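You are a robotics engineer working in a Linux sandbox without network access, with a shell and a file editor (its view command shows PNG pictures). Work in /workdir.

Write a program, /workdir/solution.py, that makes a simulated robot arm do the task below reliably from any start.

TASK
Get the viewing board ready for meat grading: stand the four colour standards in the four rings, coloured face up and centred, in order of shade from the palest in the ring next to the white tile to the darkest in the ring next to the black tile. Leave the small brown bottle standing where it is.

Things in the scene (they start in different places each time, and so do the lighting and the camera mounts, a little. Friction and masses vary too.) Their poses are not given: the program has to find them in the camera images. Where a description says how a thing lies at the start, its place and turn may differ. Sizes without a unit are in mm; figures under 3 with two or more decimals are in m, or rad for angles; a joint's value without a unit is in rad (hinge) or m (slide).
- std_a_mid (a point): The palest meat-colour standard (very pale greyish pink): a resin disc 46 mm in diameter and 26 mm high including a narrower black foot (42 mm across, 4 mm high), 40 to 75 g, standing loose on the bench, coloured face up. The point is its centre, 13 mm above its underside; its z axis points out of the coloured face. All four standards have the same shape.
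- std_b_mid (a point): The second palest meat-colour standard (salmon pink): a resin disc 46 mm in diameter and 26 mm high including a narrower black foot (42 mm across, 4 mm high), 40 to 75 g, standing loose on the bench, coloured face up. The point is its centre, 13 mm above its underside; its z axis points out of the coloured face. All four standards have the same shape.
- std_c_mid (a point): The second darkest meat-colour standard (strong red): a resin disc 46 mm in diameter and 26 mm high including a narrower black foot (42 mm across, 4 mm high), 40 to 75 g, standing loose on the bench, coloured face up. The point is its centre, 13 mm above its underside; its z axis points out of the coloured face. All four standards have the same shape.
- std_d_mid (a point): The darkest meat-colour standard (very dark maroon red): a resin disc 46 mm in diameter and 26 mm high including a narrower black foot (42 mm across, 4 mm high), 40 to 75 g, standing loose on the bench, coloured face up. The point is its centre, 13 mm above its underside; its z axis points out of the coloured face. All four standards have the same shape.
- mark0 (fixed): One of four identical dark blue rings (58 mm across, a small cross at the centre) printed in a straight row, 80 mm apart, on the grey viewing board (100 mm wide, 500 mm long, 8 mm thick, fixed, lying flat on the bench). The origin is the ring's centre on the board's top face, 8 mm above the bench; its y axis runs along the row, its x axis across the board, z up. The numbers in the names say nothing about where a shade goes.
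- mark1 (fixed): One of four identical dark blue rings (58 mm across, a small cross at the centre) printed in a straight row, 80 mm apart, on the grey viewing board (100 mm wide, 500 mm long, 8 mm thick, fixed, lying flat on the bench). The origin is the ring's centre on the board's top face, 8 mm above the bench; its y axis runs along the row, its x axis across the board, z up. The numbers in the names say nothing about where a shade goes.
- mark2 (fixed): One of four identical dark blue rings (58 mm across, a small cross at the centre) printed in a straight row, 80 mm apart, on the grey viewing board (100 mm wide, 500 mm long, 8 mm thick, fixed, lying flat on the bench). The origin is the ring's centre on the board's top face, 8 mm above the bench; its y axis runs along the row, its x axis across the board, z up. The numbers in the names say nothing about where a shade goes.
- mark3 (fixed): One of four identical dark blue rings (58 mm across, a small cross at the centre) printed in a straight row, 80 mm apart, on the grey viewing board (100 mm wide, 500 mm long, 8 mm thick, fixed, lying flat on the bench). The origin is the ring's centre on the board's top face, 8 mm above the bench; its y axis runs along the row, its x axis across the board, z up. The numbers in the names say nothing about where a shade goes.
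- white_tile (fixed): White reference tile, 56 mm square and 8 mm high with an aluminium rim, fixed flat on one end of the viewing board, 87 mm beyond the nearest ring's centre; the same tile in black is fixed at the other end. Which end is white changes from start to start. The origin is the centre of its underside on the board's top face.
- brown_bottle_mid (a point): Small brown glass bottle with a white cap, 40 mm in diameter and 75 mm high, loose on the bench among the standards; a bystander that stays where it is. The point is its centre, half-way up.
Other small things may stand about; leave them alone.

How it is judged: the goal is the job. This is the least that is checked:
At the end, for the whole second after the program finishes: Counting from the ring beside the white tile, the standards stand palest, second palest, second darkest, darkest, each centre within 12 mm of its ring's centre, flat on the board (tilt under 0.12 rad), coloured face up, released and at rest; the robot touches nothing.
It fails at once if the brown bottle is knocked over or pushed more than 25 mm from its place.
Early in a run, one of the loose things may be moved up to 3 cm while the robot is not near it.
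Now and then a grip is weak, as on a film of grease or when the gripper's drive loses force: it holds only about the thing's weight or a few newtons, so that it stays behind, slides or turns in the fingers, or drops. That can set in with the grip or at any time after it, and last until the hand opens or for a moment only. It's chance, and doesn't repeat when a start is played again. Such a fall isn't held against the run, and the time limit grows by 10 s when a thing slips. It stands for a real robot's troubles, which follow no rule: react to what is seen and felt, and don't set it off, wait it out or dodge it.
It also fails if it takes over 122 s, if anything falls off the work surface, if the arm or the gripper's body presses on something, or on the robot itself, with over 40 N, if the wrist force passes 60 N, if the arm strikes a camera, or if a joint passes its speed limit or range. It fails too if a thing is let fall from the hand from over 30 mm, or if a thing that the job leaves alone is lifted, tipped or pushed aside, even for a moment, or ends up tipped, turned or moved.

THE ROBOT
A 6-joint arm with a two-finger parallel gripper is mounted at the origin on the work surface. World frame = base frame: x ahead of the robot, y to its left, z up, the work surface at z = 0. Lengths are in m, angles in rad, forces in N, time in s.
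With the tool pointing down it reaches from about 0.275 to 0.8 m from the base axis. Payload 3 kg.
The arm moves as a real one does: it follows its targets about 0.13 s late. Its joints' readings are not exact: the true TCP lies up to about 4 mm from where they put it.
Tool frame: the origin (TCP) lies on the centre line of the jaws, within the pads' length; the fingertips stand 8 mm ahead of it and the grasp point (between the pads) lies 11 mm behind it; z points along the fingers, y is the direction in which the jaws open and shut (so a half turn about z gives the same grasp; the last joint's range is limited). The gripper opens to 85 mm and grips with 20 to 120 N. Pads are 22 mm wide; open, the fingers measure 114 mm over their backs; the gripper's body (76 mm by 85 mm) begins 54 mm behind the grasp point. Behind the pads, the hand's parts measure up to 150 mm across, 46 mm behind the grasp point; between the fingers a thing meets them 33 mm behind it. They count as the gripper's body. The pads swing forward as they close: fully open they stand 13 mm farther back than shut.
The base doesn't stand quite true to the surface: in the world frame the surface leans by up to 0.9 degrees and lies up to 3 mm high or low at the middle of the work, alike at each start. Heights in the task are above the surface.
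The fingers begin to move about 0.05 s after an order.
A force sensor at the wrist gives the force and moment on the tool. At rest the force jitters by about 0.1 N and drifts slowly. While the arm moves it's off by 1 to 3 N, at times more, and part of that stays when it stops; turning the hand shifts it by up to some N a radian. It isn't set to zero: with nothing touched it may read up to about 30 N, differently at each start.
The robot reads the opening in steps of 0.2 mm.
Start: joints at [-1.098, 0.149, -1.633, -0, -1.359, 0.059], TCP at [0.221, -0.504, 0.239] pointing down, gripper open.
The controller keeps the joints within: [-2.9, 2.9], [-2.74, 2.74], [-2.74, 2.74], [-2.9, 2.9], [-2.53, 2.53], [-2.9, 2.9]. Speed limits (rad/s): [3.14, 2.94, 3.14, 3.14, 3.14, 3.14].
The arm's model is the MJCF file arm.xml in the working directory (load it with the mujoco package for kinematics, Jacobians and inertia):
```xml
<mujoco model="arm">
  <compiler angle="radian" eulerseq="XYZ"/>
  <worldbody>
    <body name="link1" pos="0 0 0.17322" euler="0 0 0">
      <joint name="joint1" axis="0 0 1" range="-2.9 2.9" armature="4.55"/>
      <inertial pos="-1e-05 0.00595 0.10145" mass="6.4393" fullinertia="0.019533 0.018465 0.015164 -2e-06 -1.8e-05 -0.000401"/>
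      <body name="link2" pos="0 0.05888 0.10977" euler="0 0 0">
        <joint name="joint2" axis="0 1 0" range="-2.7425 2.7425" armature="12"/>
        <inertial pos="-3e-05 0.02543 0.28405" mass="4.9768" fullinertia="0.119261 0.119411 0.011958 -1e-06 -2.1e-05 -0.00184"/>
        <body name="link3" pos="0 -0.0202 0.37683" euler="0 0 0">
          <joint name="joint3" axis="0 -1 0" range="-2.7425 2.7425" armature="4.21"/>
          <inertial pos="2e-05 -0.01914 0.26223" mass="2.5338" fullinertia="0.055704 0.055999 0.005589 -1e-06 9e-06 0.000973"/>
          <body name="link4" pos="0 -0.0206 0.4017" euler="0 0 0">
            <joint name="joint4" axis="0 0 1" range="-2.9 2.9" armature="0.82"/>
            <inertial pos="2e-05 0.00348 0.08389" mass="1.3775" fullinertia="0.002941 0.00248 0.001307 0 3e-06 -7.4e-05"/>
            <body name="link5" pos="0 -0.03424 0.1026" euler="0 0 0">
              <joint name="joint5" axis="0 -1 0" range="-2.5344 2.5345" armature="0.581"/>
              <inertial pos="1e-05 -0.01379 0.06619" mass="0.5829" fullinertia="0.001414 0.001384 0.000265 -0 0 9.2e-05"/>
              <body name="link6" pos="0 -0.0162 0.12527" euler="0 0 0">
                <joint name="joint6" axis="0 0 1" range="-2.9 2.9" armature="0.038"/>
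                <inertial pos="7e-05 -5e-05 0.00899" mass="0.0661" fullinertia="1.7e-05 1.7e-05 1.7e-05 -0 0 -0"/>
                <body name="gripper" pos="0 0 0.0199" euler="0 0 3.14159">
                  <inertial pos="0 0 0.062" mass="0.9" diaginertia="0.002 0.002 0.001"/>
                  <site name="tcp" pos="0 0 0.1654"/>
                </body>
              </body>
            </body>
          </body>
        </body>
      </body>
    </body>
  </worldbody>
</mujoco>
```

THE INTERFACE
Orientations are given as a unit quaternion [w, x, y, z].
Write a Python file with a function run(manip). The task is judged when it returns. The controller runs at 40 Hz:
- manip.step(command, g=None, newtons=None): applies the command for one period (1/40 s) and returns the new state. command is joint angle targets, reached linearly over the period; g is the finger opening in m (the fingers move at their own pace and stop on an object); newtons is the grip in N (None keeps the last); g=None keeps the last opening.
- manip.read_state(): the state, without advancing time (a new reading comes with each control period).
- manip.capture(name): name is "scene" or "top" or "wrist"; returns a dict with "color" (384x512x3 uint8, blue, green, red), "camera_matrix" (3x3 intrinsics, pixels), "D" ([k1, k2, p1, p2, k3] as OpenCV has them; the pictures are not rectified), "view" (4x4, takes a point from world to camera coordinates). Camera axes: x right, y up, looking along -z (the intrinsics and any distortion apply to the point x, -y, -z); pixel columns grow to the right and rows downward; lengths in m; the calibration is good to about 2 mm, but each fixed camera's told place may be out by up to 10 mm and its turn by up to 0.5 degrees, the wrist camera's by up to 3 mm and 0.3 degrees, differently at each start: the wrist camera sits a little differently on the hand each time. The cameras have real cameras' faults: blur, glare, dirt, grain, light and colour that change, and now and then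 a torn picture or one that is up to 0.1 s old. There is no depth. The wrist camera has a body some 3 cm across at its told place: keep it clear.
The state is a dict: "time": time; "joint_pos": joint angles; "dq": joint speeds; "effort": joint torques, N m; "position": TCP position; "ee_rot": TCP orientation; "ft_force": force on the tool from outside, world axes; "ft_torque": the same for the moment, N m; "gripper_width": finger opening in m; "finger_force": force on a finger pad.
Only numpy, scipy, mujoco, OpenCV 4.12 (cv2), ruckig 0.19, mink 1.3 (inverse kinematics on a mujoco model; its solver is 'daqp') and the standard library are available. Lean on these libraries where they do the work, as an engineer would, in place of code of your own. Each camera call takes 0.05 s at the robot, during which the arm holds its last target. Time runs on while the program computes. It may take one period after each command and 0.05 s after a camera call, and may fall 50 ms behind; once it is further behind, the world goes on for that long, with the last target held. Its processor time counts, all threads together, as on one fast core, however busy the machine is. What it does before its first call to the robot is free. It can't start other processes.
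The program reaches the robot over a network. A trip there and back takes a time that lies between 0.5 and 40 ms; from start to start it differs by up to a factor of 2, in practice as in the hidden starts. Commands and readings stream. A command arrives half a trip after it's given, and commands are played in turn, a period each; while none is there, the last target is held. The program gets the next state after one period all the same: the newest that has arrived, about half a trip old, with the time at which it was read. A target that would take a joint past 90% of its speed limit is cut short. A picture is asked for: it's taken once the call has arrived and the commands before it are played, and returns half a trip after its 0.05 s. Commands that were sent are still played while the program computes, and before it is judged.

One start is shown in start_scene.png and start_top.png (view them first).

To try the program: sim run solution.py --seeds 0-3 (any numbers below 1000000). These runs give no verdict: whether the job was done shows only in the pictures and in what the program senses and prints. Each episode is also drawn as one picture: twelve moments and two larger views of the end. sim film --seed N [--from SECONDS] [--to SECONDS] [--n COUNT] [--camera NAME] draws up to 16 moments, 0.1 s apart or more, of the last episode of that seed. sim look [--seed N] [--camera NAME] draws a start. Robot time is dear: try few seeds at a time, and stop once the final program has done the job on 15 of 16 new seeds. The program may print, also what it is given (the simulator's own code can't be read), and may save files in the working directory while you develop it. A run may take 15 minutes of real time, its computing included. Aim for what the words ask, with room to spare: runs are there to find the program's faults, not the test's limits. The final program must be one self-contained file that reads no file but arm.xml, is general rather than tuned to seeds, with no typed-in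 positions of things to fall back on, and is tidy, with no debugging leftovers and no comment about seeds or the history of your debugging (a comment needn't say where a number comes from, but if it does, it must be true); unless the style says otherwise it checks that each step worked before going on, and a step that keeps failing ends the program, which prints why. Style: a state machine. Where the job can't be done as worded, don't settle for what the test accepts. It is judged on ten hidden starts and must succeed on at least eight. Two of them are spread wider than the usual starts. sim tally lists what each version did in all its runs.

View /workdir/start_scene.png

View /workdir/start_top.png

```bash
cd /workdir; ls -la; cat arm.xml | head -5; sim --help; nproc; python -V
```

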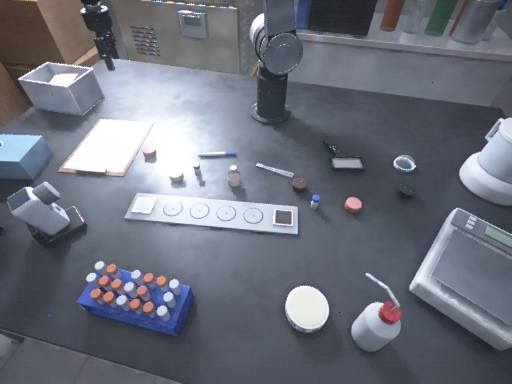

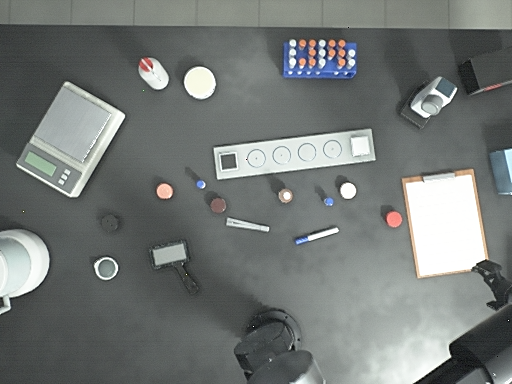

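```text
total 544
drwxr-xr-x  3 agent agent   4096 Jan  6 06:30 .
drwxr-xr-x 23 root  root    4096 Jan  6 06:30 ..
-rw-r--r--  1 agent agent   2088 Jan  1  1970 arm.xml
drwxr-xr-x  2 agent agent   4096 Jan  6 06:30 pics
-rw-r--r--  1 agent agent 248972 Jan  1  1970 start_scene.png
-rw-r--r--  1 agent agent 287178 Jan  1  1970 start_top.png
<mujoco model="arm">
  <compiler angle="radian" eulerseq="XYZ"/>
  <worldbody>
    <body name="link1" pos="0 0 0.17322" euler="0 0 0">
      <joint name="joint1" axis="0 0 1" range="-2.9 2.9" armature="4.55"/>
usage: sim [-h] {run,look,film,tally} ...

positional arguments:
  {run,look,film,tally}

options:
  -h, --help            show this help message and exit
4
Python 3.13.15
```

```bash
cd /workdir; for c in run look film tally; do sim $c --help; done; ls pics; sim look --seed 1; sim look --seed 1 --camera wrist; ls -R . 
```

```text
usage: sim run [-h] [--seeds SEEDS] [--film] program

positional arguments:
  program

options:
  -h, --help     show this help message and exit
  --seeds SEEDS
  --film
usage: sim look [-h] [--seed SEED] [--camera CAMERA]

options:
  -h, --help       show this help message and exit
  --seed SEED
  --camera CAMERA
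usage: sim film [-h] [--seed SEED] [--from START] [--to STOP] [--n N]
                [--camera CAMERA]

options:
  -h, --help       show this help message and exit
  --seed SEED
  --from START
  --to STOP
  --n N
  --camera CAMERA
usage: sim tally [-h] [program]

positional arguments:
  program

options:
  -h, --help  show this help message and exit
picture: /workdir/pics/look_1.png
picture: /workdir/pics/look_2.png
.:
arm.xml
pics
start_scene.png
start_top.png

./pics:
look_1.png
look_2.png
```

View /workdir/pics/look_1.png

View /workdir/pics/look_2.png

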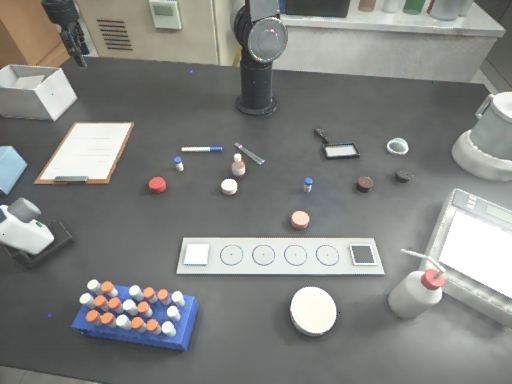

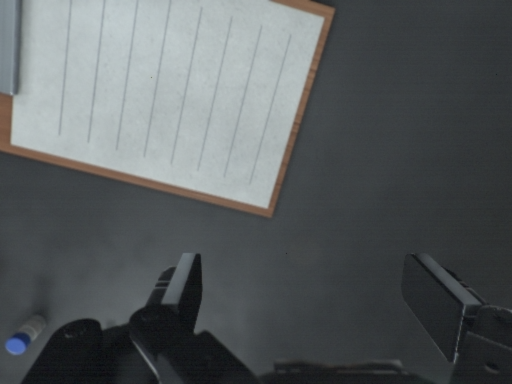

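```bash
cd /workdir; mkdir -p dev data; cat > dev/grab.py <<'E'
import pickle, numpy as np, os, time
def run(manip):
    s=manip.read_state()
    out={'state':s}
    for n in ('top','scene','wrist'):
        out[n]=[manip.capture(n) for _ in range(3)]
    k=len([f for f in os.listdir('data') if f.startswith('g')])
    pickle.dump(out,open(f'data/g{k}.pkl','wb'))
    np.set_printoptions(precision=4,suppress=True)
    if k==0:
        print(s)
        for n in ('top','scene','wrist'):
            c=out[n][0]; print(n,c.keys(),c['camera_matrix'],c['D'],np.linalg.inv(c['view']),sep='\n')
    print(k, manip.read_state()['time'])
E
time sim run dev/grab.py --seeds 0-0; time sim run dev/grab.py --seeds 1-11; ls data
```

```text
seed 0: ran (1.82 s)
  peaks (forces smoothed over 0.04 s; joint_speed as a share of its limit): {'wrist_N': 0.04, 'joint_speed': 0.0}
  printed:
    {'time': 0.0, 'joint_pos': array([-1.0981,  0.1496, -1.6335,  0.0001, -1.3595,  0.0589]), 'dq': array([ 0.0011, -0.0008, -0.0025, -0.0011, -0.0016,  0.    ]), 'effort': array([ -0.0142, -34.715 ,  20.1132,  -0.7344,  -0.0257,   0.0132]), 'position': array([ 0.2211, -0.5034,  0.2388]), 'ee_rot': array([-0.0003,  0.8373, -0.5468, -0.0004]), 'ft_force': array([ 2.6727,  5.0927, -8.5274]), 'ft_torque': array([ 0.1629, -0.0108,  0.0452]), 'finger_force': 0.0, 'gripper_width': 0.08532300000000001}
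    top
    dict_keys(['color', 'camera_matrix', 'D', 'view'])
    [[395.352   0.    253.036]
     [  0.    395.352 173.66 ]
     [  0.      0.      1.   ]]
    [0. 0. 0. 0. 0.]
    [[-0.0102  0.9973 -0.0726  0.4364]
     [-0.9999 -0.0097  0.0074  0.0538]
     [ 0.0067  0.0726  0.9973  1.2381]
     [ 0.      0.      0.      1.    ]]
    scene
    dict_keys(['color', 'camera_matrix', 'D', 'view'])
    [[278.9333   0.     255.7667]
     [  0.     278.9333 191.7667]
     [  0.       0.       1.    ]]
    [0. 0. 0. 0. 0.]
    [[-0.1958 -0.7659  0.6124  0.998 ]
     [ 0.9806 -0.155   0.1197  0.1554]
     [ 0.0032  0.624   0.7815  0.6804]
     [ 0.      0.      0.      1.    ]]
    wrist
    dict_keys(['color', 'camera_matrix', 'D', 'view'])
    [[337.7067   0.     253.1533]
     [  0.     337.7067 191.6067]
     [  0.       0.       1.    ]]
    [0.043 0.    0.    0.    0.   ]
    [[-0.9153  0.3857  0.1159  0.2702]
     [-0.4027 -0.8759 -0.2657 -0.5629]
     [-0.0009 -0.2899  0.9571  0.3741]
     [ 0.      0.      0.      1.    ]]
    0 0.5167
1 run
seed 1: ran (1.86 s)
  peaks (forces smoothed over 0.04 s; joint_speed as a share of its limit): {'wrist_N': 0.04, 'joint_speed': 0.0}
  printed:
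    1 0.5583
seed 2: ran (1.87 s)
  peaks (forces smoothed over 0.04 s; joint_speed as a share of its limit): {'wrist_N': 0.04, 'joint_speed': 0.0}
  printed:
    4 0.5667
seed 3: ran (1.87 s)
  peaks (forces smoothed over 0.04 s; joint_speed as a share of its limit): {'wrist_N': 0.04, 'joint_speed': 0.0}
  printed:
    2 0.5667
seed 4: ran (1.83 s)
  peaks (forces smoothed over 0.04 s; joint_speed as a share of its limit): {'wrist_N': 0.04, 'joint_speed': 0.0}
  printed:
    3 0.5333
seed 5: ran (1.83 s)
  peaks (forces smoothed over 0.04 s; joint_speed as a share of its limit): {'wrist_N': 0.04, 'joint_speed': 0.0}
  printed:
    5 0.5333
seed 6: ran (1.83 s)
  peaks (forces smoothed over 0.04 s; joint_speed as a share of its limit): {'wrist_N': 0.04, 'joint_speed': 0.0}
  printed:
    6 0.5333
seed 7: ran (1.82 s)
  peaks (forces smoothed over 0.04 s; joint_speed as a share of its limit): {'wrist_N': 0.04, 'joint_speed': 0.0}
  printed:
    7 0.5167
seed 8: ran (1.87 s)
  peaks (forces smoothed over 0.04 s; joint_speed as a share of its limit): {'wrist_N': 0.04, 'joint_speed': 0.0}
  printed:
    8 0.5667
seed 9: ran (1.82 s)
  peaks (forces smoothed over 0.04 s; joint_speed as a share of its limit): {'wrist_N': 0.04, 'joint_speed': 0.0}
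  printed:
    9 0.525
seed 10: ran (1.87 s)
  peaks (forces smoothed over 0.04 s; joint_speed as a share of its limit): {'wrist_N': 0.04, 'joint_speed': 0.0}
  printed:
    10 0.5583
seed 11: ran (1.82 s)
  peaks (forces smoothed over 0.04 s; joint_speed as a share of its limit): {'wrist_N': 0.04, 'joint_speed': 0.0}
  printed:
    11 0.5167
11 run
g0.pkl
g1.pkl
g10.pkl
g11.pkl
g2.pkl
g3.pkl
g4.pkl
g5.pkl
g6.pkl
g7.pkl
g8.pkl
g9.pkl

real	0m12.240s
user	0m0.093s
sys	0m0.012s

real	0m57.354s
user	0m0.050s
sys	0m0.012s
```

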